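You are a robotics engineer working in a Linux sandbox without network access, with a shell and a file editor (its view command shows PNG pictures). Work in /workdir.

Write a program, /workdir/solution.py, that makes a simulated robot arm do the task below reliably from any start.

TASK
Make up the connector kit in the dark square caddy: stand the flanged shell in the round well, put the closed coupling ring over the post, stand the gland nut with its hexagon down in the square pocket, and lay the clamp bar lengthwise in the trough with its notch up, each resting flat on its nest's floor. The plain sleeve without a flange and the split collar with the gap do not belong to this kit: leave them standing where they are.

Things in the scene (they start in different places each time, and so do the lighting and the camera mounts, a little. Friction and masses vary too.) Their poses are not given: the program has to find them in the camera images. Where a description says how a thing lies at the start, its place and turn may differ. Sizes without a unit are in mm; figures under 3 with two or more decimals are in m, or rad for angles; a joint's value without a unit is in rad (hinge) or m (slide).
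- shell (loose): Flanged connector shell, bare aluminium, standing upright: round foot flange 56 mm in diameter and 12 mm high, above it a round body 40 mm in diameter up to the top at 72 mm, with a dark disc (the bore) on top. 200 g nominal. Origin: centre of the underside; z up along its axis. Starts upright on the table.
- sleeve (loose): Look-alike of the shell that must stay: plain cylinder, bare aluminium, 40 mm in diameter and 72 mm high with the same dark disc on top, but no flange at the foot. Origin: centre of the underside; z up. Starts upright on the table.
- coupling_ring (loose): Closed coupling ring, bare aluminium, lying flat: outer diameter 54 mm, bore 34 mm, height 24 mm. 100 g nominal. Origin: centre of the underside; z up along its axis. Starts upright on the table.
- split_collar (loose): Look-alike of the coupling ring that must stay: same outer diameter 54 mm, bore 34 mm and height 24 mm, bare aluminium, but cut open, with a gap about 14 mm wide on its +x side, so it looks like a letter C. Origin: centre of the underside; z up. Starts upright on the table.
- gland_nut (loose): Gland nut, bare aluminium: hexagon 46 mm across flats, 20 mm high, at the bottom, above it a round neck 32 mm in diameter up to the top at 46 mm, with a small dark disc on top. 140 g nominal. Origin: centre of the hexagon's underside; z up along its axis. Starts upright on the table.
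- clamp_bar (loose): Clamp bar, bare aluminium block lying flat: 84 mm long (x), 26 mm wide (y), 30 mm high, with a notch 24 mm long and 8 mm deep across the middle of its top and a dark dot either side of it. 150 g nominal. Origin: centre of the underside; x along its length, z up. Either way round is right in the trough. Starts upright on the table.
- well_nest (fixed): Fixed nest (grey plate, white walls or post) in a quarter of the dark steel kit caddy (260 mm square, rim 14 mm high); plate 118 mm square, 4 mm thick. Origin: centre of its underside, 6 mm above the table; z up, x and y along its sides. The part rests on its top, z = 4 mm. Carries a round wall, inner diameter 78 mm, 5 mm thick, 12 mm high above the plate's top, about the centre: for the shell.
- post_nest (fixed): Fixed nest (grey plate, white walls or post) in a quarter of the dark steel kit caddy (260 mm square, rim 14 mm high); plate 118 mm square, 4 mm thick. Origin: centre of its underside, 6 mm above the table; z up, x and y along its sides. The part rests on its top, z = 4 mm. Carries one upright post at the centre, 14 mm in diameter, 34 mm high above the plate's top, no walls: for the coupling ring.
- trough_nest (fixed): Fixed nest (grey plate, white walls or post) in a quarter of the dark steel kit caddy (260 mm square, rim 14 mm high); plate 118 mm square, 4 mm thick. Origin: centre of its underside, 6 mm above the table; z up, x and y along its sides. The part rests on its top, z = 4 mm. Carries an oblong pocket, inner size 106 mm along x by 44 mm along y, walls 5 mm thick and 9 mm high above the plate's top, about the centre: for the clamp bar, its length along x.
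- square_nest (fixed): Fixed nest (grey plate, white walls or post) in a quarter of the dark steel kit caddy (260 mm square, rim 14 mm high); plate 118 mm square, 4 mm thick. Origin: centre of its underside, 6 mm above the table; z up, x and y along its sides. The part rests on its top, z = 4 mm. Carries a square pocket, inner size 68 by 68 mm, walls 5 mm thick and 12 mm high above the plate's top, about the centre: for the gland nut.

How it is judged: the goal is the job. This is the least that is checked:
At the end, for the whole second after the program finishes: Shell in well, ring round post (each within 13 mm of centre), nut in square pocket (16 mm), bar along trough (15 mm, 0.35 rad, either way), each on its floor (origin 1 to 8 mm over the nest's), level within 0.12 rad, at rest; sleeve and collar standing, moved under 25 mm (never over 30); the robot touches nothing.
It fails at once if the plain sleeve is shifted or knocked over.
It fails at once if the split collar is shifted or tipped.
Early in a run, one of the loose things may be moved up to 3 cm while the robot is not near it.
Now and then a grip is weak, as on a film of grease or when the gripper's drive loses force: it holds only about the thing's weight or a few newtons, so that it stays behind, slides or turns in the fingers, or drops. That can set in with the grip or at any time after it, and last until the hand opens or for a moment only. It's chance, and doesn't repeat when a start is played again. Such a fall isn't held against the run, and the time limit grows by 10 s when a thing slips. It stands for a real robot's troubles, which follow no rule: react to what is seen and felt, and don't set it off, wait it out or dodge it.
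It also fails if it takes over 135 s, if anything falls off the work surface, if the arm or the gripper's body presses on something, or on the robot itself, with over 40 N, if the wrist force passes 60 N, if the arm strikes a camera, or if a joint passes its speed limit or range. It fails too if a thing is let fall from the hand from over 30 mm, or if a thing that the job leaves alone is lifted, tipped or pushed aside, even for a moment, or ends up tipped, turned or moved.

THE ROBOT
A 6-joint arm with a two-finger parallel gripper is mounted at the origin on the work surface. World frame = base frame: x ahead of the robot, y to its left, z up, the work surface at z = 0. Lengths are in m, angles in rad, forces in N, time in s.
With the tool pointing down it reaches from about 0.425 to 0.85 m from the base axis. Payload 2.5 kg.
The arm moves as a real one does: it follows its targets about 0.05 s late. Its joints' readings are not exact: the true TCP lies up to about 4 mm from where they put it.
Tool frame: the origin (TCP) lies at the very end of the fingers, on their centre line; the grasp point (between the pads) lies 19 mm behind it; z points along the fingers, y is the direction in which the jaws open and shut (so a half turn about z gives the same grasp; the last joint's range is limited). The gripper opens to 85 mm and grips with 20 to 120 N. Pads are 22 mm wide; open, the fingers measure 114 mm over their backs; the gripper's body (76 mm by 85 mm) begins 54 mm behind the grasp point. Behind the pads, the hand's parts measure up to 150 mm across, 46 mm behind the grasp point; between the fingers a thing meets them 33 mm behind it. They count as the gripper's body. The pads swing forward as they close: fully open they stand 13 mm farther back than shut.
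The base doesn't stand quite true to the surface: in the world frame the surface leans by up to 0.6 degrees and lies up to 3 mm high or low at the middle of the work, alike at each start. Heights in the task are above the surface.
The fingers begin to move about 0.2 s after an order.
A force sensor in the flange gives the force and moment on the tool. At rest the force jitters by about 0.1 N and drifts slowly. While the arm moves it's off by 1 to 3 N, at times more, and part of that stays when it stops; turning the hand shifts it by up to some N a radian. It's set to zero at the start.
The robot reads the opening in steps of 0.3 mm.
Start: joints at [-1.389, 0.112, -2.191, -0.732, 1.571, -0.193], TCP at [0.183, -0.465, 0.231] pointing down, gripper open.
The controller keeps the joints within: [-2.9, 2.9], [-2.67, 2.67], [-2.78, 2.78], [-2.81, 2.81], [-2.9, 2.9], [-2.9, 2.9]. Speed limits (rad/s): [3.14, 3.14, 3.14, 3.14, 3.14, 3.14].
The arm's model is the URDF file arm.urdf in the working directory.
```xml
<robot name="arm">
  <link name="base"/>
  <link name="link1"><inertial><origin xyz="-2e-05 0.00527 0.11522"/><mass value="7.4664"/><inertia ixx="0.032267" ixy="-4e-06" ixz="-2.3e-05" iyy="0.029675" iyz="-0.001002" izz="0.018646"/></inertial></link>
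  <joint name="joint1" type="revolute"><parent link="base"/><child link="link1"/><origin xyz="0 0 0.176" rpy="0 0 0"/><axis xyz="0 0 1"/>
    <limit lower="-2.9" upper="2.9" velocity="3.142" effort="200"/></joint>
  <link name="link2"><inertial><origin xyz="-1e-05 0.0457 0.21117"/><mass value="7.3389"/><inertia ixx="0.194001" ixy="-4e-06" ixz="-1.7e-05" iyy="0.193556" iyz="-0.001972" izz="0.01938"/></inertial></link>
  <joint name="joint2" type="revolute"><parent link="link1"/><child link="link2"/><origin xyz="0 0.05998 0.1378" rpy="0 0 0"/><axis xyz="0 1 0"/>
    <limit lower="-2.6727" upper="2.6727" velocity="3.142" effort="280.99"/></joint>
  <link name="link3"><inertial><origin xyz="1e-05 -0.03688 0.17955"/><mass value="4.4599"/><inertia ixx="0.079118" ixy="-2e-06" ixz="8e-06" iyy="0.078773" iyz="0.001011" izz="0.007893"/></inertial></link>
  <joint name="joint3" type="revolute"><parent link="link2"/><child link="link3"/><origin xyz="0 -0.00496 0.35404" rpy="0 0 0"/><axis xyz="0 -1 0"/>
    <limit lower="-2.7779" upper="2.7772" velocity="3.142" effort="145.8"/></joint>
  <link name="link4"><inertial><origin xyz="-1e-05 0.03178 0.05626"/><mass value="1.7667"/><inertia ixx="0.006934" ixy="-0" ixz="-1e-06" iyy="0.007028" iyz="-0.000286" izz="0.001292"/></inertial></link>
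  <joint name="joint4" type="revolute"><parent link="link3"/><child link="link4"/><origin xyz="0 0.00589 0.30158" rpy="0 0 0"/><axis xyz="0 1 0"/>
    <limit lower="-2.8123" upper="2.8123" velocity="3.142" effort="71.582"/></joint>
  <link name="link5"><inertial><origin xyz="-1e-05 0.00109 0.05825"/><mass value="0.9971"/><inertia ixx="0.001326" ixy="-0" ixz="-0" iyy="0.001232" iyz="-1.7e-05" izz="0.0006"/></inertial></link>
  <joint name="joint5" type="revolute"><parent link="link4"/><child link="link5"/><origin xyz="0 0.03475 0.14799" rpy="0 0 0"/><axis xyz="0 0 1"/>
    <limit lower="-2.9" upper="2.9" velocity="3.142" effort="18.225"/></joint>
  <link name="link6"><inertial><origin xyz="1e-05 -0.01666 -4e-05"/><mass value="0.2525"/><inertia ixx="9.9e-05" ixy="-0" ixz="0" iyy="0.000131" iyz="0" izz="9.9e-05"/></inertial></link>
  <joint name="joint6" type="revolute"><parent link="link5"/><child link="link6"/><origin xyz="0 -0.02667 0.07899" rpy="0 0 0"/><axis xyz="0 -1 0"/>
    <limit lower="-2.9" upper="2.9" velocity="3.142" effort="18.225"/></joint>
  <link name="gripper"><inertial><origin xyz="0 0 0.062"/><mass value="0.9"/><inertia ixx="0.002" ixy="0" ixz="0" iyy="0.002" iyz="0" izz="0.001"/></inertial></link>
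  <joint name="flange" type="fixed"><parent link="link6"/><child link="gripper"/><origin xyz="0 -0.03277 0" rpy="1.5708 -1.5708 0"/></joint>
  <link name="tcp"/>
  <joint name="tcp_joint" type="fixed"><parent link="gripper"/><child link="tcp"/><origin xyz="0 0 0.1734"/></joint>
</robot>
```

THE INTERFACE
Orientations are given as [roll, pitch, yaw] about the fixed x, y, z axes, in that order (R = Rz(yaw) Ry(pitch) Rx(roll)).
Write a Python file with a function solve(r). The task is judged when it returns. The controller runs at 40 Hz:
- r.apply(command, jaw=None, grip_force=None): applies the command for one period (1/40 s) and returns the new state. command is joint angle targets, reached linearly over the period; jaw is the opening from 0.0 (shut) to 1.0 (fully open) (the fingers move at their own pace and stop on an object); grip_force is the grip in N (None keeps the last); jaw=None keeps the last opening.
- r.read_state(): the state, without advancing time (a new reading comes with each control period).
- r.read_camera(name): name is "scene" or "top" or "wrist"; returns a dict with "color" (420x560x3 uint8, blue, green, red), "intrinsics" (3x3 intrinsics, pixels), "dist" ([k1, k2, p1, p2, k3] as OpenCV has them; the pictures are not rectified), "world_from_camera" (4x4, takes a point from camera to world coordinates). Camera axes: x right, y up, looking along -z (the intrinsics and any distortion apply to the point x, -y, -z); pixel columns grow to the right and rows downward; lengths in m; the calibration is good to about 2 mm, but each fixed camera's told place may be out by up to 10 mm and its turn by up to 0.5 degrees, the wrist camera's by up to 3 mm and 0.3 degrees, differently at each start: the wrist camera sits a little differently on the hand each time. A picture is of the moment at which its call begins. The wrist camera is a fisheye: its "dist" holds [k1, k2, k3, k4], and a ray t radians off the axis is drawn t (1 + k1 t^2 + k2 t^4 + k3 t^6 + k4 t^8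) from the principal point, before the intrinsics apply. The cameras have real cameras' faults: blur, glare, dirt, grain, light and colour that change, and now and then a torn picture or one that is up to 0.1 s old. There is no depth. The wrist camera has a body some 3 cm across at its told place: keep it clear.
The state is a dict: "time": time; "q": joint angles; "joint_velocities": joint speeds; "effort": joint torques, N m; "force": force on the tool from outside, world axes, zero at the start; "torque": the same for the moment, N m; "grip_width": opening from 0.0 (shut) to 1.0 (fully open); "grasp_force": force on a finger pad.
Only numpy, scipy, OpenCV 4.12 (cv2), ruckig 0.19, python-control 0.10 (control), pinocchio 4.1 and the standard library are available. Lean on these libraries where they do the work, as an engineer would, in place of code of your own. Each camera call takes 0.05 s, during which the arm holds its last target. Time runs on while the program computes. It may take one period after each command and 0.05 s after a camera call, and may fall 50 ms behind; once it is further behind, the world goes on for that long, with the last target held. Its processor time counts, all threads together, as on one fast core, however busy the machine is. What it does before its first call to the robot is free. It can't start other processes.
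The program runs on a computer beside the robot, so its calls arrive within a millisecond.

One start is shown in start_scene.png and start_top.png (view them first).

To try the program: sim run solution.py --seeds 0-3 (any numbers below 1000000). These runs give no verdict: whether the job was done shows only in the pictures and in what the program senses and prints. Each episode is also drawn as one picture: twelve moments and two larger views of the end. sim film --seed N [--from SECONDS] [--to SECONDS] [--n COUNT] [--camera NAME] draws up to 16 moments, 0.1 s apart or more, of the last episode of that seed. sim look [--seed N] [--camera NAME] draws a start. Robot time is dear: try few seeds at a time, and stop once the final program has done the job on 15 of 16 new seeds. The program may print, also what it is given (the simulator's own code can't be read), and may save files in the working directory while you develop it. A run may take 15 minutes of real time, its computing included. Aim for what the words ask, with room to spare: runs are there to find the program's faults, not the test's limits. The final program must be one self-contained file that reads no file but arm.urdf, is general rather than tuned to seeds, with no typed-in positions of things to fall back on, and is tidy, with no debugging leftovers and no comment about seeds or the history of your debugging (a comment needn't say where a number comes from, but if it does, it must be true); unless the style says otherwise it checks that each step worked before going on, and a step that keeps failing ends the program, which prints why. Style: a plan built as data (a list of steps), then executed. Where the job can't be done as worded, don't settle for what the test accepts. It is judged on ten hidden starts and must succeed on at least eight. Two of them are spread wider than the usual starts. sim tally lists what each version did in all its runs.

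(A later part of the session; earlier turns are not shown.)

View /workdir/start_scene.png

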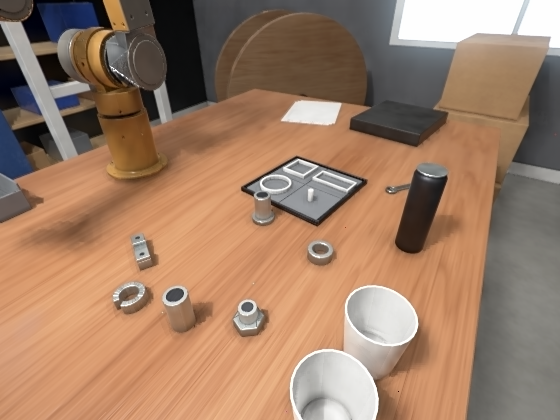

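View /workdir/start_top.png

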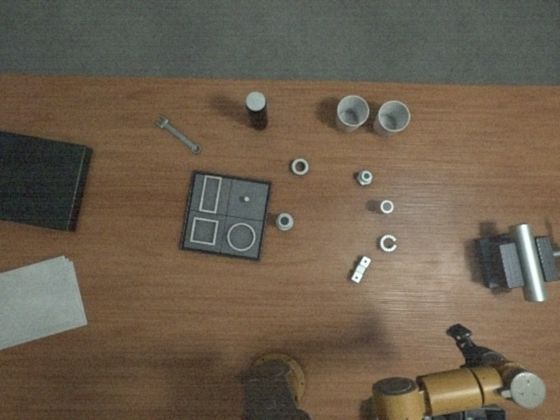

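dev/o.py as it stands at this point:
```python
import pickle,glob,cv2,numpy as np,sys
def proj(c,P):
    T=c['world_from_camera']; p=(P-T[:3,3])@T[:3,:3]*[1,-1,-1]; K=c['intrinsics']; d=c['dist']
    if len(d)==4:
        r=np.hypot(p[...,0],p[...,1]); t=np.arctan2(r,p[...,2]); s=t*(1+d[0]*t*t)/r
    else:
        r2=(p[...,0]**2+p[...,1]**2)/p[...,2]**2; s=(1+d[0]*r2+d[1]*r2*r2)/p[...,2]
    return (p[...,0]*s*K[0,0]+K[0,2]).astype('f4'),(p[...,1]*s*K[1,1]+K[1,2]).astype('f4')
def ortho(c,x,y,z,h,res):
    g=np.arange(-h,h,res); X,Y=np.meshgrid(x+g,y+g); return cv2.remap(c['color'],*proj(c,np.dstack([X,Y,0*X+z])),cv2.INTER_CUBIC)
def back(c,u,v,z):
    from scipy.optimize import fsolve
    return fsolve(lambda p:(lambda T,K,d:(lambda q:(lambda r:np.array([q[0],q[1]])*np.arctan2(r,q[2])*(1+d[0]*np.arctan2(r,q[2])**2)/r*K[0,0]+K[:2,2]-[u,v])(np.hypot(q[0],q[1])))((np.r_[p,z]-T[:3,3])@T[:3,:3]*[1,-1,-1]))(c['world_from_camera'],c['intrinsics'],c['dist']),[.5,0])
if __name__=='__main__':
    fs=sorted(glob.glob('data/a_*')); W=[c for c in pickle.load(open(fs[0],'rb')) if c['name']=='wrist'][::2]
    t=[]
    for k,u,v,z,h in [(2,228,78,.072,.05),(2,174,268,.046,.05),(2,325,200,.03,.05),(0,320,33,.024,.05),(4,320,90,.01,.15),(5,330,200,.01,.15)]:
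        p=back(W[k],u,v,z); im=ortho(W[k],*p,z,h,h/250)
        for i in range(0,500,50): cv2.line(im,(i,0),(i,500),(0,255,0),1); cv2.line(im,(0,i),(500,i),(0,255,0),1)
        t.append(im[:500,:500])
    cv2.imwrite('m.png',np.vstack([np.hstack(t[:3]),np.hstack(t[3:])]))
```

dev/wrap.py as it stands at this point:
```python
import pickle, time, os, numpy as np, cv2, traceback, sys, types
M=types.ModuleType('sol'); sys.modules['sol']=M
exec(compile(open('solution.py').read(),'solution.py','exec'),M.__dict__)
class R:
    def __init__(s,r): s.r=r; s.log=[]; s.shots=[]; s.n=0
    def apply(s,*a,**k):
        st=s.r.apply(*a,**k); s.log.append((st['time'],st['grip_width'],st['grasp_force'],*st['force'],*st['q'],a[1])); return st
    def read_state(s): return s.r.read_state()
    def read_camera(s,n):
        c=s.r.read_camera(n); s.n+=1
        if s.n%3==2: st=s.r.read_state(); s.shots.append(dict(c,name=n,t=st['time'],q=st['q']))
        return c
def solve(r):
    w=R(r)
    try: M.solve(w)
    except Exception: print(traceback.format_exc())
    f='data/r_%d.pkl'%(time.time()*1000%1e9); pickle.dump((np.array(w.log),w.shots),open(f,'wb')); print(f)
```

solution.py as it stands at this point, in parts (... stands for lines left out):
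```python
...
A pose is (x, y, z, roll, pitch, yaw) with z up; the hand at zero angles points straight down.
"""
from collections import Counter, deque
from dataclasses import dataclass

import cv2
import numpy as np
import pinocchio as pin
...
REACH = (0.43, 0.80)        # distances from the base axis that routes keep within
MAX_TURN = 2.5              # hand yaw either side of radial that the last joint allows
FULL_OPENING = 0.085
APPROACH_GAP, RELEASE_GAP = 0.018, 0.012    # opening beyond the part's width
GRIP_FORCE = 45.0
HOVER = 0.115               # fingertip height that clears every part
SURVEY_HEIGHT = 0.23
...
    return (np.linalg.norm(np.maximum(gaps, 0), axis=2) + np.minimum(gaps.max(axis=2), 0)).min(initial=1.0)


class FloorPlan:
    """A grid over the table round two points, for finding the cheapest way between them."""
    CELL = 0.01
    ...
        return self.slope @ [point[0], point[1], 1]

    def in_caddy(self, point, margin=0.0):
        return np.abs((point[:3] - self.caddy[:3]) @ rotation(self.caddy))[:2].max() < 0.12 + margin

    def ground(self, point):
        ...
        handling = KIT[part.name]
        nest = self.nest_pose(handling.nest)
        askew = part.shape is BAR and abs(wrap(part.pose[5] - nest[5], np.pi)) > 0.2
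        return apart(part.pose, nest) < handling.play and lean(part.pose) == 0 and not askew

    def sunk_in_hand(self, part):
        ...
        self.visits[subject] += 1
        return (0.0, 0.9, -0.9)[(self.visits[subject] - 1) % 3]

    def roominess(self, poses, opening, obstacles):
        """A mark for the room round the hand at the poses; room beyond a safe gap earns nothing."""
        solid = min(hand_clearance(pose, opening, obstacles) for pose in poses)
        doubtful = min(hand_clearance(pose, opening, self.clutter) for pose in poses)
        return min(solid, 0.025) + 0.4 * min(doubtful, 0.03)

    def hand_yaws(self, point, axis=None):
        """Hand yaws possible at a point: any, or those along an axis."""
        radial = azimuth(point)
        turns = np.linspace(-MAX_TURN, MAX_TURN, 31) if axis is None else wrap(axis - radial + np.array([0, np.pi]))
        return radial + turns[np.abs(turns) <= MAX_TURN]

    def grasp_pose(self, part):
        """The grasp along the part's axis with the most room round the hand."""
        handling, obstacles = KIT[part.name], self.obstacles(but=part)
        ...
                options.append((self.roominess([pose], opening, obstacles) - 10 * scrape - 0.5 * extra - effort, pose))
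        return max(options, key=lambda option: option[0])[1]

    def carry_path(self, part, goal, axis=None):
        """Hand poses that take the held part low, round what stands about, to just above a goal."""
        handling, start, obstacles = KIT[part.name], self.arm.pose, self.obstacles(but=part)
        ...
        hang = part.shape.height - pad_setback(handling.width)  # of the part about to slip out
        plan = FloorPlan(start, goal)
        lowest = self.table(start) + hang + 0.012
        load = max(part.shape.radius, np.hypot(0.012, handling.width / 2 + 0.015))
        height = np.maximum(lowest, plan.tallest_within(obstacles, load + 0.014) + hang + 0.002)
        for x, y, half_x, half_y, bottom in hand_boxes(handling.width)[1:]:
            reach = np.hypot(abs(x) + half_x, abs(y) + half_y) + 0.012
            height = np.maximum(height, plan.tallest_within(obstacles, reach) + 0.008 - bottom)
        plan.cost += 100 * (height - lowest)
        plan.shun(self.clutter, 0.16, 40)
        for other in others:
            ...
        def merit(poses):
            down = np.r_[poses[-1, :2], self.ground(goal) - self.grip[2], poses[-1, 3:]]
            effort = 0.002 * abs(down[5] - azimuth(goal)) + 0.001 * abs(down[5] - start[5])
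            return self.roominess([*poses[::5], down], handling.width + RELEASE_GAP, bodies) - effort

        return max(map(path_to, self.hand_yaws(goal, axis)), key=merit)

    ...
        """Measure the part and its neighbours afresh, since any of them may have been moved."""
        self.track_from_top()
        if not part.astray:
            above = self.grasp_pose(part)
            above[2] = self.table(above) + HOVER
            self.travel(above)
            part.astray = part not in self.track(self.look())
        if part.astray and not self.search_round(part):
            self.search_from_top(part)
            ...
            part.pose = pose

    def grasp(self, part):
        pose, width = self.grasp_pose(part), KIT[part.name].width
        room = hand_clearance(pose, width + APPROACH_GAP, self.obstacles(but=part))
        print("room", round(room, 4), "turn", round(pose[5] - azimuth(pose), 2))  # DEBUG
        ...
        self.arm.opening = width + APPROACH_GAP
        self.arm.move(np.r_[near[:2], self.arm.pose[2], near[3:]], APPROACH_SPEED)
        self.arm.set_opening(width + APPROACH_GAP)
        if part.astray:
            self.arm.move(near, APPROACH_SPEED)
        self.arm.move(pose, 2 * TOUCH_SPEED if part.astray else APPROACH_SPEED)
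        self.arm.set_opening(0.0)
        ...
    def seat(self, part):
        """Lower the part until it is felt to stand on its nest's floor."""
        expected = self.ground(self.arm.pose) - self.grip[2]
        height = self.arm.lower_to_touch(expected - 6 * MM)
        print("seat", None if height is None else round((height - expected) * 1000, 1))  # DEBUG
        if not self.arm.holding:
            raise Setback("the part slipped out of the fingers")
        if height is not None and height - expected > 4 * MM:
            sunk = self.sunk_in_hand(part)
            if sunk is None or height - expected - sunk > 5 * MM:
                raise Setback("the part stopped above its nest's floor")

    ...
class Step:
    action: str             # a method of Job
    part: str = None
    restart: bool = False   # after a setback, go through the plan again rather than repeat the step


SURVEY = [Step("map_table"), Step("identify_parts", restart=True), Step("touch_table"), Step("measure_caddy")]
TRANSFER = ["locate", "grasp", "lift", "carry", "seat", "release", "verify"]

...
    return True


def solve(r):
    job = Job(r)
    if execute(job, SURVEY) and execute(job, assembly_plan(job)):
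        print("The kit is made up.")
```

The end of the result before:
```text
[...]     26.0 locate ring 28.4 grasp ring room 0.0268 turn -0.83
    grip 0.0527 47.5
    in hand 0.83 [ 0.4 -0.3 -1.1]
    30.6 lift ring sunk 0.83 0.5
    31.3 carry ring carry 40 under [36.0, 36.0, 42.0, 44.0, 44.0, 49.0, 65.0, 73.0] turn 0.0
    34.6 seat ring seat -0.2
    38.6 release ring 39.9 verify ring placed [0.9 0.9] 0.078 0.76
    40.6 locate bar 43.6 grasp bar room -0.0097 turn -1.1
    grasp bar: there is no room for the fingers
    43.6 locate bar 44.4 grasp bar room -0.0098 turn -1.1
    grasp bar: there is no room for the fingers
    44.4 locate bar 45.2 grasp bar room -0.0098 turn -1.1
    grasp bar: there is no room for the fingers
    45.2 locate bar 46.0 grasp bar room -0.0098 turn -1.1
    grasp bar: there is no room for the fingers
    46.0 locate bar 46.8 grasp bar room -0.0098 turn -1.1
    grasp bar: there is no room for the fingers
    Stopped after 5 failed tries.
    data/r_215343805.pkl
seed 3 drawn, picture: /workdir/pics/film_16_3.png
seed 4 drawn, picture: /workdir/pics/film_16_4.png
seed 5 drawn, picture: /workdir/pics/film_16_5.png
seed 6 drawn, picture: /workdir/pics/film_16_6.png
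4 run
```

```bash
cd /workdir; cat > dev/route.py <<'E'
import sys,pickle; sys.path.insert(0,'.'); sys.path.insert(0,'dev')
import cv2,numpy as np,pinocchio as pin
from o import proj
m=pin.buildModelFromUrdf('arm.urdf'); d=m.createData(); F=m.getFrameId('tcp'); ims=[]
for f in sys.argv[1:]:
    l,S=pickle.load(open(f,'rb')); c=S[0]; im=cv2.resize(c['color'],None,fx=2,fy=2)
    for row in l[::2]:
        pin.framesForwardKinematics(m,d,row[6:12]); p=d.oMf[F].translation.copy(); p[2]=0.02; u,v=proj(c,p[None])
        cv2.circle(im,(int(u[0]*2),int(v[0]*2)),2 if row[2]>1 else 1,(0,0,255) if row[2]>1 else (255,200,0),-1)
    ims.append(im[140:700,200:1000])
while len(ims)%2: ims.append(ims[0]*0)
cv2.imwrite('m.png',np.vstack([np.hstack(ims[i:i+2]) for i in range(0,len(ims),2)]))
E
python dev/route.py data/r_215417762.pkl data/r_215371955.pkl data/r_215369991.pkl data/r_215343805.pkl
```

View /workdir/m.png

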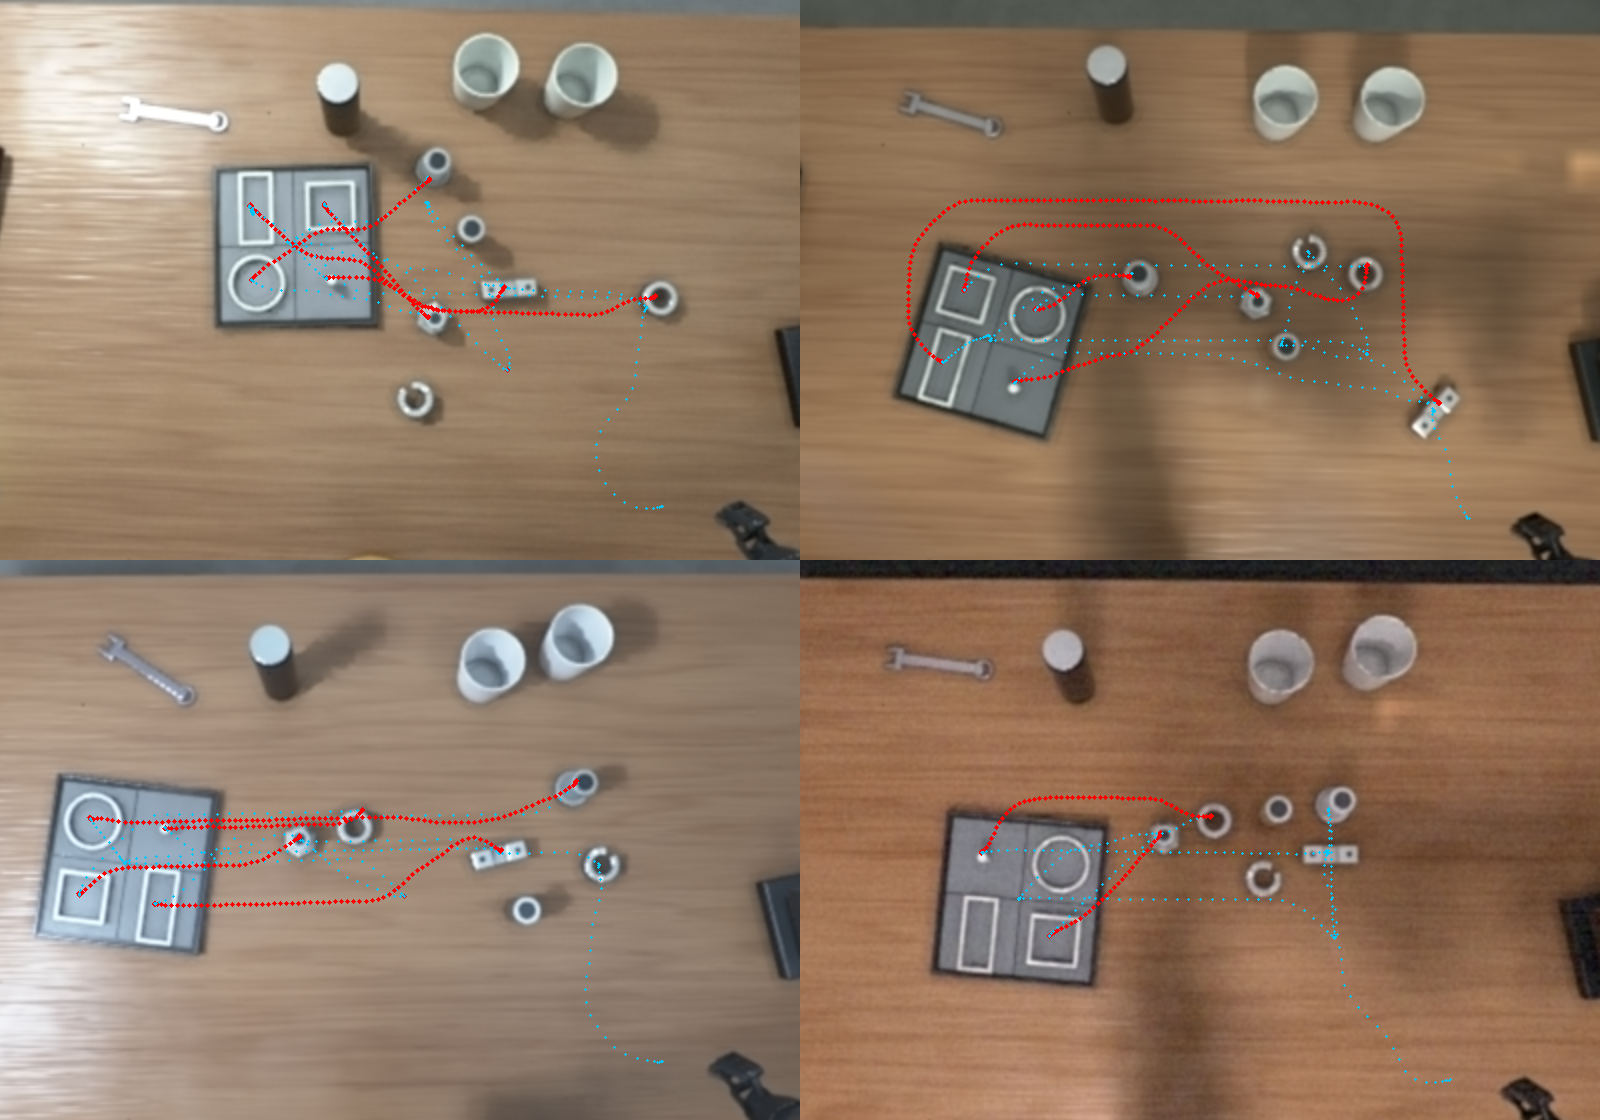

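```bash
cd /workdir; cat > dev/ed.py <<'E'
s=open('solution.py').read()
def rep(a,b):
    global s
    assert s.count(a)==1,(a,s.count(a)); s=s.replace(a,b)
def between(a,b,new):
    global s
    i=s.index(a); j=s.index(b,i); s=s[:i]+new+s[j:]
def save(): open('solution.py','w').write(s)
E
cat > dev/edit2.py <<'E'
exec(open('dev/ed.py').read())
rep("lean(part.pose) == 0","lean(part.pose) < 0.05")
rep("from dataclasses import dataclass\n","from dataclasses import dataclass\nfrom itertools import product\n")
rep("APPROACH_GAP, RELEASE_GAP = 0.018, 0.012    # opening beyond the part's width\n","WIDE_GAP, NARROW_GAP = 0.018, 0.011     # opening beyond the part's width\n")
between("    def grasp_pose(self, part):","    def carry_path",'''    def best_grasp(self, part):
        """The grasp down the part's axis that best combines room for the hand with a good hold."""
        handling, obstacles = KIT[part.name], self.obstacles(but=part)
        yaws = self.hand_yaws(part.pose, part.pose[5] if part.shape is BAR else None)
        shifts = np.array([0, 12, -12, 24, -24]) * MM if part.shape is BAR else [0]
        lifts = np.array([0, 4, 8]) * MM if part.astray else [0]
        setback = pad_setback(handling.width)
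        options = []
        for yaw, shift, lift, gap in product(yaws, shifts, lifts, (WIDE_GAP, NARROW_GAP)):
            turn = rotation(part.pose) @ rotation(pose_at(0, 0, 0, yaw - part.pose[5]))
            pose = np.r_[to_world(part.pose, np.array([shift, 0, handling.tips + lift - setback])), pin.rpy.matrixToRpy(turn)]
            pose[5] = yaw + wrap(pose[5] - yaw)
            opening = handling.width + gap
            lowest_tip = pose[2] + setback - np.abs(turn[2, :2]) @ [0.011, opening / 2 + 0.008]
            scrape = max(0.0, self.ground(pose) + 2 * MM - lowest_tip)
            room = hand_clearance(pose, opening, obstacles)
            effort = 0.002 * abs(yaw - azimuth(pose)) + 0.001 * abs(yaw - self.arm.pose[5])
            compromise = 0.2 * abs(shift) + 0.6 * lift + 0.8 * (WIDE_GAP - gap) + 10 * scrape
            options.append((room_merit(room) + self.clutter_merit([pose], opening) - effort - compromise,
                            Grasp(pose, opening, room)))
        return max(options, key=lambda option: option[0])[1]

''')
between("    def roominess(","    def hand_yaws",'''    def clutter_merit(self, poses, opening):
        """The clutter's shape is only roughly known, so it counts for less than the parts do."""
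        return 0.4 * min(0.03, *(hand_clearance(pose, opening, self.clutter) for pose in poses))

''')
rep('''            return self.roominess([*poses[::5], down], handling.width + RELEASE_GAP, bodies) - effort
''','''            poses, opening = [*poses[::5], down], handling.width + NARROW_GAP
            room = min(hand_clearance(pose, opening, bodies) for pose in poses)
            return room_merit(room) + self.clutter_merit(poses, opening) - effort
''')
rep('''class FloorPlan:''','''def room_merit(room):
    """The first 8 mm of room round the hand count most, and more than 25 mm earns nothing."""
    return 3 * min(room, 0.008) + 0.3 * min(room, 0.025)


@dataclass(frozen=True)
class Grasp:
    pose: np.ndarray
    opening: float      # on the way down
    room: float


class FloorPlan:''')
rep("load = max(part.shape.radius, np","load = max(part.shape.radius + abs(self.grip[0]), np")
rep("load + 0.014","load + 0.012")
rep("plan.cost += 100 * (height - lowest)","plan.cost += 100 * (height - lowest) + 3 * self.in_caddy(plan.grid, 0.03)")
rep("return np.abs((point[:3] - self.caddy[:3]) @ rotation(self.caddy))[:2].max() < 0.12 + margin","return np.abs((point[..., :3] - self.caddy[:3]) @ rotation(self.caddy))[..., :2].max(axis=-1) < 0.12 + margin")
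rep('''            above = self.grasp_pose(part)
            above[2] = self.table(above) + HOVER
            self.travel(above)
''','''            pose = self.best_grasp(part).pose
            self.travel(pose_at(*pose[:2], self.table(pose) + HOVER, pose[5]))
''')
between("        pose, width = self.grasp_pose(part)","        if part.astray:\n            self.arm.move(near",'''        grasp = self.best_grasp(part)
        pose, width = grasp.pose, KIT[part.name].width
        print("room", round(grasp.room, 4), "turn", round(pose[5] - azimuth(pose), 2), round(grasp.opening - width, 3))  # DEBUG
        if grasp.room < 1 * MM:
            raise Setback("there is no room for the fingers")
        near = np.r_[to_world(pose, np.array([0, 0, 0.03])), pose[3:]]
        self.arm.opening = grasp.opening
        self.arm.move(np.r_[near[:2], self.arm.pose[2], near[3:]], APPROACH_SPEED)
        self.arm.set_opening(grasp.opening)
''')
s=s.replace("RELEASE_GAP","NARROW_GAP")
rep("expected - 6 * MM","expected - 7 * MM")
rep("height - expected > 4 * MM","height - expected > 5.5 * MM")
rep("sunk > 5 * MM","sunk > 5.5 * MM")
between("SURVEY = [","def solve(r)",'''def survey_plan(job):
    return [Step("map_table"), Step("identify_parts", replan=True), Step("touch_table"), Step("measure_caddy")]


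def assembly_plan(job):
    """Hemmed-in parts go last; otherwise a fallen part first, then those nearest the caddy."""
    loose = [part for part in map(job.part, KIT) if not part.seated]
    loose.sort(key=lambda part: (job.best_grasp(part).room < 8 * MM, not part.astray, apart(part.pose, job.caddy)))
    actions = ["locate", "grasp", "lift", "carry", "seat", "release", "verify"]
    return [Step(action, part.name, replan=True) for part in loose for action in actions] + [Step("inspect", replan=True)]


def execute(job, make_plan):
    """Build a plan and run its steps in order; False if something keeps failing."""
    plan, failures = deque(make_plan(job)), Counter()
    while plan:
        step = plan[0]
        subject = [job.part(step.part)] if step.part else []
        try:
            if not any(part.seated for part in subject):    # a dropped part may land in its nest
                print(f"{job.robot.read_state()['time']:.1f} {step.action} {step.part}", end=" ")  # DEBUG
                getattr(job, step.action)(*subject)
            plan.popleft()
        except Setback as setback:
            print(f"{step.action} {step.part or ''}".strip() + f": {setback}")
            failures[step.part] += 1
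            job.recover()
            if failures[step.part] == MAX_TRIES:
                print(f"Stopped after {MAX_TRIES} failed tries.")
                return False
            if step.replan:
                plan = deque(make_plan(job))
    return True


''')
rep("    restart: bool = False   # after a setback, go through the plan again rather than repeat the step","    replan: bool = False    # after a setback, make a new plan rather than repeat the step")
rep("execute(job, SURVEY) and execute(job, assembly_plan(job))","execute(job, survey_plan) and execute(job, assembly_plan)")
save()
E
python dev/edit2.py && python -c "import solution" && sim run dev/wrap.py --seeds 6-13 > out.txt; cat > dev/sum.sh <<'E'
grep -E "^seed .*(ran|fail|:)|peaks|: [a-z]|round|made up|Stopped|pkl|Error|File" $1 | grep -v drawn | cut -c1-210
E
cat out.txt | cut -c1-200
```

```text
seed 6: ran (77.03 s, 1.93 s of it while the program computed)
  peaks (forces smoothed over 0.04 s; joint_speed as a share of its limit): {'wrist_N': 12.83, 'joint_speed': 0.45}
  printed:
    0.0 map_table None 1.2 identify_parts None {'ring': ([0.8500000238418579, 0.9200000166893005], [0.587, -0.083]), 'sleeve': ([-0.05999999865889549, -0.18000000715255737, -0.05999999865889549], [0.6
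    5.7 touch_table None 10.6 measure_caddy None caddy 0.7730202 [0.4613 0.2221 0.0085 0.     0.     1.4925] [ 0.3993 -0.2804  0.0026]
    13.8 locate nut 15.9 grasp nut room 0.0257 turn -0.5 0.018
    grip 0.0303 46.9
    in hand 0.7 [  0.6   0.  -24.3]
    18.2 lift nut sunk 0.7 0.0
    18.9 carry nut carry 24 under [39.0, 42.0, 50.0, 53.0, 53.0] turn 0.0
    21.3 seat nut seat -0.0
    24.0 release nut 25.2 verify nut placed [0.6 0.7] -1.54 0.56
    26.1 locate ring 28.5 grasp ring room 0.0268 turn -0.83 0.018
    grip 0.0527 47.6
    in hand 0.83 [ 0.4 -0.3 -1.1]
    30.7 lift ring sunk 0.83 0.5
    31.4 carry ring carry 45 under [36.0, 36.0, 41.0, 43.0, 43.0, 43.0, 45.0, 67.0, 73.0] turn 0.0
    34.9 seat ring seat -0.1
    38.9 release ring 40.1 verify ring placed [0.4 0.7] 0.078 0.77
    40.9 locate shell 43.5 grasp shell room 0.0225 turn 0.0 0.018
    grip 0.0385 47.5
    in hand 0.58 [ -1.3  -0.4 -42.4]
    45.5 lift shell sunk 0.57 -1.0
    46.3 carry shell carry 77 under [43.0, 43.0, 43.0, 43.0, 43.0, 43.0, 43.0, 43.0, 43.0, 43.0, 43.0, 43.0, 47.0, 59.0, 60.0, 60.0] turn 0.0
    51.6 seat shell seat -1.1
    54.9 release shell 55.9 verify shell placed [2.2 0.9] 0.078 0.82
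    56.8 locate bar 59.5 grasp bar room 0.0347 turn -1.1 0.018
    grip 0.0245 50.3
    in hand 0.66 [ -0.1   1.  -10.8]
    61.8 lift bar sunk 0.65 0.0
    62.5 carry bar carry 119 under [34.0, 34.0, 34.0, 34.0, 34.0, 34.0, 34.0, 34.0, 34.0, 35.0, 42.0, 43.0, 40.0, 34.0, 34.0, 34.0, 36.0, 43.0, 43.0, 38.0, 36.0, 44.0, 48.0, 48.0] turn -0.68
    69.9 seat bar seat -1.2
    72.3 release bar 73.5 verify bar placed [ 1.6 -0.4] 0.014 0.63
    74.4 inspect None inspect shell (array([0. , 1.3]), np.float32(0.7))
    inspect ring (array([0.7, 0.4]), np.float32(0.87))
    inspect nut (array([0.2, 1. ]), np.float32(0.7))
    inspect bar (array([0.6, 0.3]), np.float32(0.57))
    The kit is made up.
    data/r_215591184.pkl
seed 7: ran (88.53 s, 1.41 s of it while the program computed)
  peaks (forces smoothed over 0.04 s; joint_speed as a share of its limit): {'wrist_N': 7.62, 'joint_speed': 0.6}
  printed:
    0.0 map_table None 1.1 identify_parts None {'ring': ([0.9300000071525574], [0.5, -0.401]), 'sleeve': ([-0.10000000149011612], [0.45, -0.01]), 'bar': ([1.0], [0.717, -0.011]), 'shell': ([0.94999998
    5.9 touch_table None 11.0 measure_caddy None caddy 0.80648303 [0.5153 0.2    0.0073 0.     0.     1.4035] [ 0.6319 -0.4701  0.0015]
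    14.6 locate bar 17.7 grasp bar room 0.0687 turn -2.11 0.018
    grip 0.0245 49.5
    in hand 0.56 [  1.3   3.5 -10.8]
    20.0 lift bar sunk 0.56 -0.5
    20.8 carry bar carry 33 under [36.0, 41.0, 47.0, 50.0, 50.0, 50.0, 50.0] turn -0.5
    23.9 seat bar seat 0.5
    26.4 release bar 27.6 verify bar placed [ 0.9 -1.9] 0.079 0.82
    28.5 locate shell 30.9 grasp shell room 0.1002 turn 0.0 0.018
    grip 0.0385 47.9
    in hand 0.79 [ -0.1   1.3 -42.4]
    32.9 lift shell sunk 0.79 12.0
    lift shell: the grip is weak
    35.9 locate shell 37.0 grasp shell room 0.101 turn 0.0 0.018
    grip 0.0385 47.8
    in hand 0.79 [ -0.1   1.3 -42.4]
    39.0 lift shell sunk 0.8 12.5
    lift shell: the grip is weak
    42.0 locate shell 43.1 grasp shell room 0.1016 turn 0.0 0.018
    grip 0.0385 47.8
    in hand 0.79 [ -0.    1.4 -42.4]
    45.1 lift shell sunk 0.79 0.0
    45.9 carry shell carry 42 under [44.0, 44.0, 44.0, 44.0, 44.0, 54.0, 59.0, 59.0, 59.0] turn 0.0
    49.5 seat shell seat 0.4
    52.7 release shell 53.7 verify shell placed [0.1 0.2] -1.403 0.82
    54.5 locate nut 56.9 grasp nut room 0.0547 turn 0.0 0.018
    grip 0.0303 46.9
    in hand 0.68 [  0.4   1.8 -24.3]
    59.1 lift nut sunk 0.68 0.0
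    59.8 carry nut carry 54 under [36.0, 36.0, 36.0, 36.0, 36.0, 36.0, 36.0, 37.0, 47.0, 52.0, 52.0] turn 0.0
    63.9 seat nut seat 0.2
    66.6 release nut 67.8 verify nut placed [ 0.8 -0.2] -0.885 0.75
    68.7 locate ring 71.1 grasp ring room 1.0 turn 0.0 0.018
    grip 0.052 48.0
    in hand 0.71 [ 0.2  1.5 -1.1]
    73.3 lift ring sunk 0.68 0.5
    74.1 carry ring carry 80 under [33.0, 33.0, 33.0, 33.0, 33.0, 33.0, 33.0, 33.0, 39.0, 42.0, 42.0, 49.0, 72.0, 83.0, 77.0, 72.0] turn -1.17
    79.6 seat ring seat 0.4
    83.6 release ring 84.9 verify ring placed [-0.2  1.2] -1.403 0.88
    85.6 inspect None inspect shell (array([0.1, 1. ]), np.float32(0.8))
    inspect ring (array([-0.8, -0.4]), np.float32(0.86))
    inspect nut (array([-0.2,  1.4]), np.float32(0.83))
    inspect bar (array([-0.6,  0.1]), np.float32(0.87))
    The kit is made up.
    data/r_215624020.pkl
seed 8: ran (76.13 s, 1.8 s of it while the program computed)
  peaks (forces smoothed over 0.04 s; joint_speed as a share of its limit): {'wrist_N': 10.85, 'joint_speed': 0.49}
  printed:
    0.0 map_table None 1.2 identify_parts None {'ring': ([0.8100000023841858], [0.528, -0.42]), 'sleeve': ([-0.2199999988079071], [0.638, -0.066]), 'bar': ([1.0, 1.0], [0.414, -0.244]), 'collar': ([-0
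    4.1 touch_table None 8.7 measure_caddy None caddy 0.8322448 [0.5391 0.3049 0.008  0.     0.     0.1662] [ 0.333  -0.3596  0.0021]
    12.5 locate nut 14.9 grasp nut room 0.0386 turn 0.0 0.018
    grip 0.0303 46.9
    in hand 0.52 [  0.4   1.8 -24.3]
    17.2 lift nut sunk 0.52 0.0
    17.9 carry nut carry 39 under [37.0, 37.0, 37.0, 37.0, 38.0, 47.0, 53.0, 53.0] turn 0.33
    21.2 seat nut seat 0.6
    23.9 release nut 25.0 verify nut placed [ 0.9 -0.2] 0.653 0.69
    25.9 locate bar 28.8 grasp bar room 0.0596 turn -0.29 0.018
    grip 0.0245 49.7
    in hand 0.6 [ -0.3   2.5 -10.8]
    31.1 lift bar sunk 0.61 0.5
    31.8 carry bar carry 71 under [34.0, 34.0, 34.0, 34.0, 34.0, 34.0, 38.0, 43.0, 43.0, 43.0, 49.0, 51.0, 51.0, 51.0, 51.0] turn -0.38
    36.5 seat bar seat 0.5
    39.0 release bar 40.2 verify bar placed [ 0.  -0.8] 0.025 0.84
    41.1 locate shell 43.8 grasp shell room 0.0588 turn 0.0 0.018
    grip 0.0385 47.9
    in hand 0.79 [ -0.2   1.7 -42.4]
    45.8 lift shell sunk 0.8 0.0
    46.6 carry shell carry 75 under [43.0, 43.0, 43.0, 43.0, 43.0, 43.0, 43.0, 47.0, 52.0, 52.0, 52.0, 49.0, 54.0, 60.0, 60.0] turn 0.0
    51.7 seat shell seat 1.2
    54.8 release shell 55.8 verify shell placed [-0.7 -0.6] -0.166 0.77
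    56.7 locate ring 59.7 grasp ring room 0.05 turn 0.0 0.018
    grip 0.0525 47.2
    in hand 0.81 [-0.4  1.4 -1.1]
    61.9 lift ring sunk 0.82 0.5
    62.7 carry ring carry 73 under [33.0, 33.0, 33.0, 33.0, 33.0, 33.0, 33.0, 33.0, 33.0, 33.0, 33.0, 37.0, 50.0, 72.0, 73.0] turn 0.0
    67.6 seat ring seat 0.6
    71.7 release ring 72.9 verify ring placed [0.7 0.4] -0.166 0.79
    73.7 inspect None inspect shell (array([1.3, 1.1]), np.float32(0.82))
    inspect ring (array([-0.5,  0.8]), np.float32(0.74))
    inspect nut (array([-0.2,  0.9]), np.float32(0.8))
    inspect bar (array([ 1.4, -0.3]), np.float32(0.92))
    The kit is made up.
    data/r_215589496.pkl
seed 9: ran (74.74 s, 1.77 s of it while the program computed)
  peaks (forces smoothed over 0.04 s; joint_speed as a share of its limit): {'wrist_N': 13.75, 'joint_speed': 0.47}
  printed:
    0.0 map_table None 1.1 identify_parts None {'ring': ([0.6800000071525574, 0.9300000071525574], [0.631, -0.015]), 'shell': ([0.9100000262260437], [0.474, -0.153]), 'collar': ([-0.05000000074505806,
    9.7 touch_table None 14.4 measure_caddy None caddy 0.74843717 [0.5124 0.2844 0.007  0.     0.     0.1629] [ 0.3759 -0.2632  0.0026]
    17.8 locate nut 19.8 grasp nut room 0.0593 turn 0.0 0.018
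    grip 0.0303 46.7
    in hand 0.43 [ -0.4  -0.4 -24.3]
    22.1 lift nut sunk 0.44 0.0
    22.9 carry nut carry 25 under [38.0, 38.0, 44.0, 52.0, 52.0] turn 0.0
    25.1 seat nut seat 1.0
    27.8 release nut 28.9 verify nut placed [1.  0.4] 0.005 0.58
    29.8 locate ring 31.7 grasp ring room 0.0952 turn 0.0 0.018
    grip 0.0515 49.7
    in hand 0.78 [-1.  -0.6 -1.1]
    33.9 lift ring sunk 0.79 0.5
    34.6 carry ring carry 27 under [36.0, 36.0, 41.0, 54.0, 72.0, 72.0] turn 0.0
    36.9 seat ring seat 1.0
    40.9 release ring 42.2 verify ring placed [1.2 0.7] -0.163 0.7
    43.0 locate shell 45.2 grasp shell room 0.0638 turn 0.0 0.018
    grip 0.0385 47.1
    in hand 0.8 [ -0.6  -0.4 -42.4]
    47.2 lift shell sunk 0.78 0.0
    48.0 carry shell carry 54 under [44.0, 44.0, 44.0, 44.0, 44.0, 45.0, 51.0, 51.0, 54.0, 59.0, 59.0] turn 0.0
    52.4 seat shell seat 0.9
    55.5 release shell 56.5 verify shell placed [ 0.9 -0.7] 1.408 0.48
    57.4 locate bar 60.0 grasp bar room 0.0367 turn 1.71 0.018
    grip 0.0245 49.5
    in hand 0.68 [ -0.5   0.4 -10.8]
    62.3 lift bar sunk 0.58 0.0
    63.1 carry bar carry 68 under [34.0, 34.0, 34.0, 34.0, 34.0, 34.0, 34.0, 34.0, 43.0, 54.0, 78.0, 81.0, 60.0, 52.0] turn -0.48
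    67.7 seat bar seat 1.3
    70.1 release bar 71.3 verify bar placed [ 0.8 -0.3] 0.011 0.77
    72.2 inspect None inspect shell (array([1.2, 2.1]), np.float32(0.59))
    inspect ring (array([0.3, 0.6]), np.float32(0.84))
    inspect nut (array([0.9, 1.5]), np.float32(0.63))
    inspect bar (array([1.4, 0.7]), np.float32(0.81))
    The kit is made up.
    data/r_215588630.pkl
seed 10: ran (72.26 s, 1.63 s of it while the program computed)
  peaks (forces smoothed over 0.04 s; joint_speed as a share of its limit): {'wrist_N': 10.53, 'joint_speed': 0.5}
  printed:
    0.0 map_table None 1.1 identify_parts None {'ring': ([0.9399999976158142, 0.8500000238418579], [0.361, -0.255]), 'collar': ([-0.15000000596046448, -0.1899999976158142], [0.627, -0.337]), 'shell': 
    6.9 touch_table None 11.4 measure_caddy None caddy 0.7842877 [0.4984 0.3101 0.0053 0.     0.     1.3567] [ 0.4588 -0.1387  0.0036]
    14.4 locate shell 16.3 grasp shell room 0.0602 turn 0.0 0.018
    grip 0.0387 47.4
    in hand 0.91 [ -0.1   2.4 -42.4]
    18.3 lift shell sunk 0.91 0.0
    19.1 carry shell carry 33 under [45.0, 52.0, 57.0, 60.0, 77.0, 74.0, 58.0] turn 0.0
    21.8 seat shell seat 2.5
    24.8 release shell 25.9 verify shell placed [-1.2  0. ] 0.214 0.7
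    26.7 locate bar 29.1 grasp bar room 0.0261 turn -0.0 0.018
    grip 0.0245 49.6
    in hand 0.59 [ -0.2   0.8 -10.8]
    31.5 lift bar sunk 0.58 0.0
    32.3 carry bar carry 43 under [35.0, 35.0, 35.0, 38.0, 40.0, 42.0, 48.0, 48.0, 48.0] turn -0.8
    35.5 seat bar seat 2.7
    37.9 release bar 39.1 verify bar placed [-0.2  2.9] -0.024 0.76
    40.0 locate ring 42.6 grasp ring room 0.0811 turn 0.0 0.018
    grip 0.0512 50.3
    in hand 0.8 [ 0.1  2.4 -1.1]
    44.8 lift ring sunk 0.81 1.0
    45.6 carry ring carry 53 under [34.0, 34.0, 34.0, 34.0, 34.0, 34.0, 34.0, 37.0, 47.0, 69.0, 70.0] turn 0.0
    49.4 seat ring seat 3.1
    53.3 release ring 54.5 verify ring placed [-0.6  0.4] -1.357 0.82
    55.3 locate nut 58.0 grasp nut room 0.1004 turn 0.0 0.018
    grip 0.0303 46.8
    in hand 0.65 [  0.9   2.  -24.3]
    60.2 lift nut sunk 0.64 0.0
    61.0 carry nut carry 63 under [36.0, 36.0, 36.0, 36.0, 36.0, 36.0, 36.0, 36.0, 36.0, 37.0, 47.0, 50.0, 50.0] turn 0.0
    65.3 seat nut seat 3.1
    67.8 release nut 68.9 verify nut placed [-1.3  0.5] -1.083 0.7
    69.8 inspect None inspect shell (array([0.8, 2.1]), np.float32(0.47))
    inspect ring (array([0.2, 1.7]), np.float32(0.83))
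    inspect nut (array([0.1, 0.8]), np.float32(0.84))
    inspect bar (array([-0.8, -1.2]), np.float32(0.92))
    The kit is made up.
    data/r_215667417.pkl
seed 11: ran (12.02 s, 1.17 s of it while the program computed)
  peaks (forces smoothed over 0.04 s; joint_speed as a share of its limit): {'wrist_N': 33.08, 'joint_speed': 0.42}
  printed:
    0.0 map_table None 1.2 identify_parts None {'ring': ([0.9300000071525574, 0.9100000262260437], [0.539, -0.084]), 'collar': ([-0.30000001192092896], [0.624, -0.088]), 'bar': ([1.0, 1.0], [0.377, -0
    5.5 touch_table None 10.1 measure_caddy None measure_caddy: the hand bumped into something
    Traceback (most recent call last):
      File "solution.py", line 1009, in execute
        getattr(job, step.action)(*subject)
        ~~~~~~~~~~~~~~~~~~~~~~~~~^^^^^^^^^^
      File "solution.py", line 810, in measure_caddy
        self.travel(self.view_pose(self.caddy, SURVEY_HEIGHT, self.fresh_turn("caddy")))
        ~~~~~~~~~~~^^^^^^^^^^^^^^^^^^^^^^^^^^^^^^^^^^^^^^^^^^^^^^^^^^^^^^^^^^^^^^^^^^^^^
      File "solution.py", line 641, in travel
        self.rise()
        ~~~~~~~~~^^
      File "solution.py", line 637, in rise
        self.arm.move(np.r_[self.arm.pose[:2], hover, self.arm.pose[3:]], APPROACH_SPEED)
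        ~~~~~~~~~~~~~^^^^^^^^^^^^^^^^^^^^^^^^^^^^^^^^^^^^^^^^^^^^^^^^^^^^^^^^^^^^^^^^^^^^
      File "solution.py", line 410, in move
        raise Setback("the hand bumped into something")
    sol.Setback: the hand bumped into something
    
    During handling of the above exception, another exception occurred:
    
    Traceback (most recent call last):
      File "/workdir/dev/wrap.py", line 15, in solve
        try: M.solve(w)
             ~~~~~~~^^^
      File "solution.py", line 1025, in solve
        if execute(job, survey_plan) and execute(job, assembly_plan):
           ~~~~~~~^^^^^^^^^^^^^^^^^^
      File "solution.py", line 1014, in execute
        job.recover()
        ~~~~~~~~~~~^^
      File "solution.py", line 976, in recover
        self.rise()
        ~~~~~~~~~^^
      File "solution.py", line 637, in rise
        self.arm.move(np.r_[self.arm.pose[:2], hover, self.arm.pose[3:]], APPROACH_SPEED)
        ~~~~~~~~~~~~~^^^^^^^^^^^^^^^^^^^^^^^^^^^^^^^^^^^^^^^^^^^^^^^^^^^^^^^^^^^^^^^^^^^^
      File "solution.py", line 410, in move
        raise Setback("the hand bumped into something")
    sol.Setback: the hand bumped into something
    
    data/r_215605764.pkl
seed 12: ran (74.03 s, 1.66 s of it while the program computed)
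  peaks (forces smoothed over 0.04 s; joint_speed as a share of its limit): {'wrist_N': 14.37, 'joint_speed': 0.34}
  printed:
    0.0 map_table None 1.2 identify_parts None {'ring': ([0.8999999761581421, 0.9300000071525574], [0.531, -0.259]), 'collar': ([-0.05000000074505806], [0.466, -0.197]), 'bar': ([1.0], [0.514, -0.121]
    4.1 touch_table None 8.5 measure_caddy None caddy 0.72548753 [0.4482 0.3606 0.0095 0.     0.     1.3711] [0.4306 0.0026 0.0045]
    11.3 locate shell 13.4 grasp shell room 0.0934 turn 0.0 0.018
    grip 0.0385 47.9
    in hand 0.78 [ -0.6   0.9 -42.4]
    15.5 lift shell sunk 0.79 0.0
    16.3 carry shell carry 44 under [45.0, 45.0, 45.0, 45.0, 45.0, 47.0, 56.0, 61.0, 62.0] turn 0.0
    19.5 seat shell seat -1.0
    22.7 release shell 23.8 verify shell placed [1.1 0.8] -1.371 0.78
    24.6 locate bar 27.0 grasp bar room 0.024 turn 0.13 0.018
    grip 0.0245 49.7
    in hand 0.62 [ -1.4   2.3 -10.8]
    29.3 lift bar sunk 0.62 0.0
    30.1 carry bar carry 43 under [34.0, 34.0, 34.0, 34.0, 34.0, 40.0, 48.0, 50.0, 50.0] turn -0.72
    33.1 seat bar seat -1.6
    35.6 release bar 36.8 verify bar placed [ 2.2 -0.9] 0.006 0.9
    37.7 locate ring 40.1 grasp ring room 0.0179 turn 0.5 0.018
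    grip 0.0515 50.1
    in hand 0.8 [-1.7  1.1 -1.1]
    42.3 lift ring sunk 0.8 0.0
    43.0 carry ring carry 59 under [47.0, 47.0, 47.0, 43.0, 33.0, 32.0, 32.0, 32.0, 37.0, 47.0, 71.0, 75.0] turn -0.17
    47.2 seat ring seat -2.5
    51.4 release ring 52.7 verify ring placed [2.  1.7] 0.2 0.85
    53.5 locate nut 56.3 grasp nut room 0.0865 turn -0.0 0.018
    grip 0.0303 47.4
    in hand 0.61 [ -1.7   1.7 -24.3]
    58.5 lift nut sunk 0.63 0.0
    59.3 carry nut carry 105 under [33.0, 33.0, 33.0, 33.0, 33.0, 33.0, 33.0, 33.0, 33.0, 33.0, 33.0, 33.0, 33.0, 33.0, 41.0, 58.0, 74.0, 75.0, 57.0, 54.0, 55.0] turn 0.0
    66.6 seat nut seat -3.6
    69.5 release nut 70.7 verify nut placed [2.5 1.9] -0.485 0.76
    71.6 inspect None inspect shell (array([-0.3, -0.6]), np.float32(0.69))
    inspect ring (array([-0.6,  1.1]), np.float32(0.79))
    inspect nut (array([1., 2.]), np.float32(0.84))
    inspect bar (array([-1.4,  2.4]), np.float32(0.77))
    The kit is made up.
    data/r_215669297.pkl
seed 13: ran (72.33 s, 1.35 s of it while the program computed)
  peaks (forces smoothed over 0.04 s; joint_speed as a share of its limit): {'wrist_N': 15.22, 'joint_speed': 0.48}
  printed:
    0.0 map_table None 1.1 identify_parts None {'ring': ([0.8899999856948853, 0.9300000071525574], [0.421, -0.189]), 'bar': ([1.0, 1.0], [0.674, -0.168]), 'sleeve': ([-0.20000000298023224, -0.25999999
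    5.7 touch_table None 10.7 measure_caddy None caddy 0.7824266 [0.52   0.2348 0.0076 0.     0.     1.4231] [ 0.3297 -0.3082  0.0023]
    14.2 locate nut 16.1 grasp nut room 0.0674 turn 0.0 0.018
    grip 0.0303 46.6
    in hand 0.53 [ -0.1  -0.7 -24.3]
    18.3 lift nut sunk 0.53 0.0
    19.1 carry nut carry 35 under [39.0, 39.0, 39.0, 40.0, 46.0, 52.0, 53.0] turn 0.0
    21.9 seat nut seat 0.8
    24.6 release nut 25.7 verify nut placed [1.6 0.5] -0.618 0.7
    26.6 locate shell 28.4 grasp shell room 0.0425 turn 0.0 0.018
    grip 0.0385 47.1
    in hand 0.74 [ -0.9  -0.8 -42.4]
    30.4 lift shell sunk 0.74 0.0
    31.2 carry shell carry 27 under [45.0, 45.0, 50.0, 59.0, 60.0, 60.0] turn 0.0
    33.7 seat shell seat 0.4
    36.9 release shell 37.9 verify shell placed [ 0.2 -0.8] -1.423 0.52
    38.7 locate bar 40.6 grasp bar room 0.0839 turn 0.39 0.018
    grip 0.0247 48.1
    in hand 0.81 [ 22.7  -0.6 -10.8]
    42.9 lift bar sunk 0.82 0.5
    43.7 carry bar carry 50 under [35.0, 35.0, 35.0, 36.0, 45.0, 77.0, 84.0, 84.0, 84.0, 84.0] turn -0.71
    47.6 seat bar seat 1.1
    52.3 release bar 53.5 verify bar placed [1.  0.6] 0.021 0.93
    54.4 locate ring 56.6 grasp ring room 0.0655 turn 0.0 0.018
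    grip 0.0527 47.5
    in hand 0.86 [-1.1 -0.9 -1.1]
    58.8 lift ring sunk 0.86 0.5
    59.6 carry ring carry 49 under [35.0, 35.0, 35.0, 35.0, 41.0, 44.0, 58.0, 62.0, 70.0, 73.0] turn -0.83
    63.5 seat ring seat 0.3
    67.5 release ring 68.8 verify ring placed [1.  0.5] 0.148 0.83
    69.5 inspect None inspect shell (array([1.3, 1. ]), np.float32(0.83))
    inspect ring (array([1.8, 0.4]), np.float32(0.89))
    inspect nut (array([0.7, 0.9]), np.float32(0.74))
    inspect bar (array([2.4, 0.5]), np.float32(0.91))
    The kit is made up.
    data/r_215680620.pkl
seed 6 drawn, picture: /workdir/pics/film_24_6.png
seed 7 drawn, picture: /workdir/pics/film_24_7.png
seed 8 drawn, picture: /workdir/pics/film_24_8.png
seed 9 drawn, picture: /workdir/pics/film_24_9.png
seed 10 drawn, picture: /workdir/pics/film_24_10.png
seed 11 drawn, picture: /workdir/pics/film_24_11.png
seed 12 drawn, picture: /workdir/pics/film_24_12.png
seed 13 drawn, picture: /workdir/pics/film_24_13.png
8 run
```

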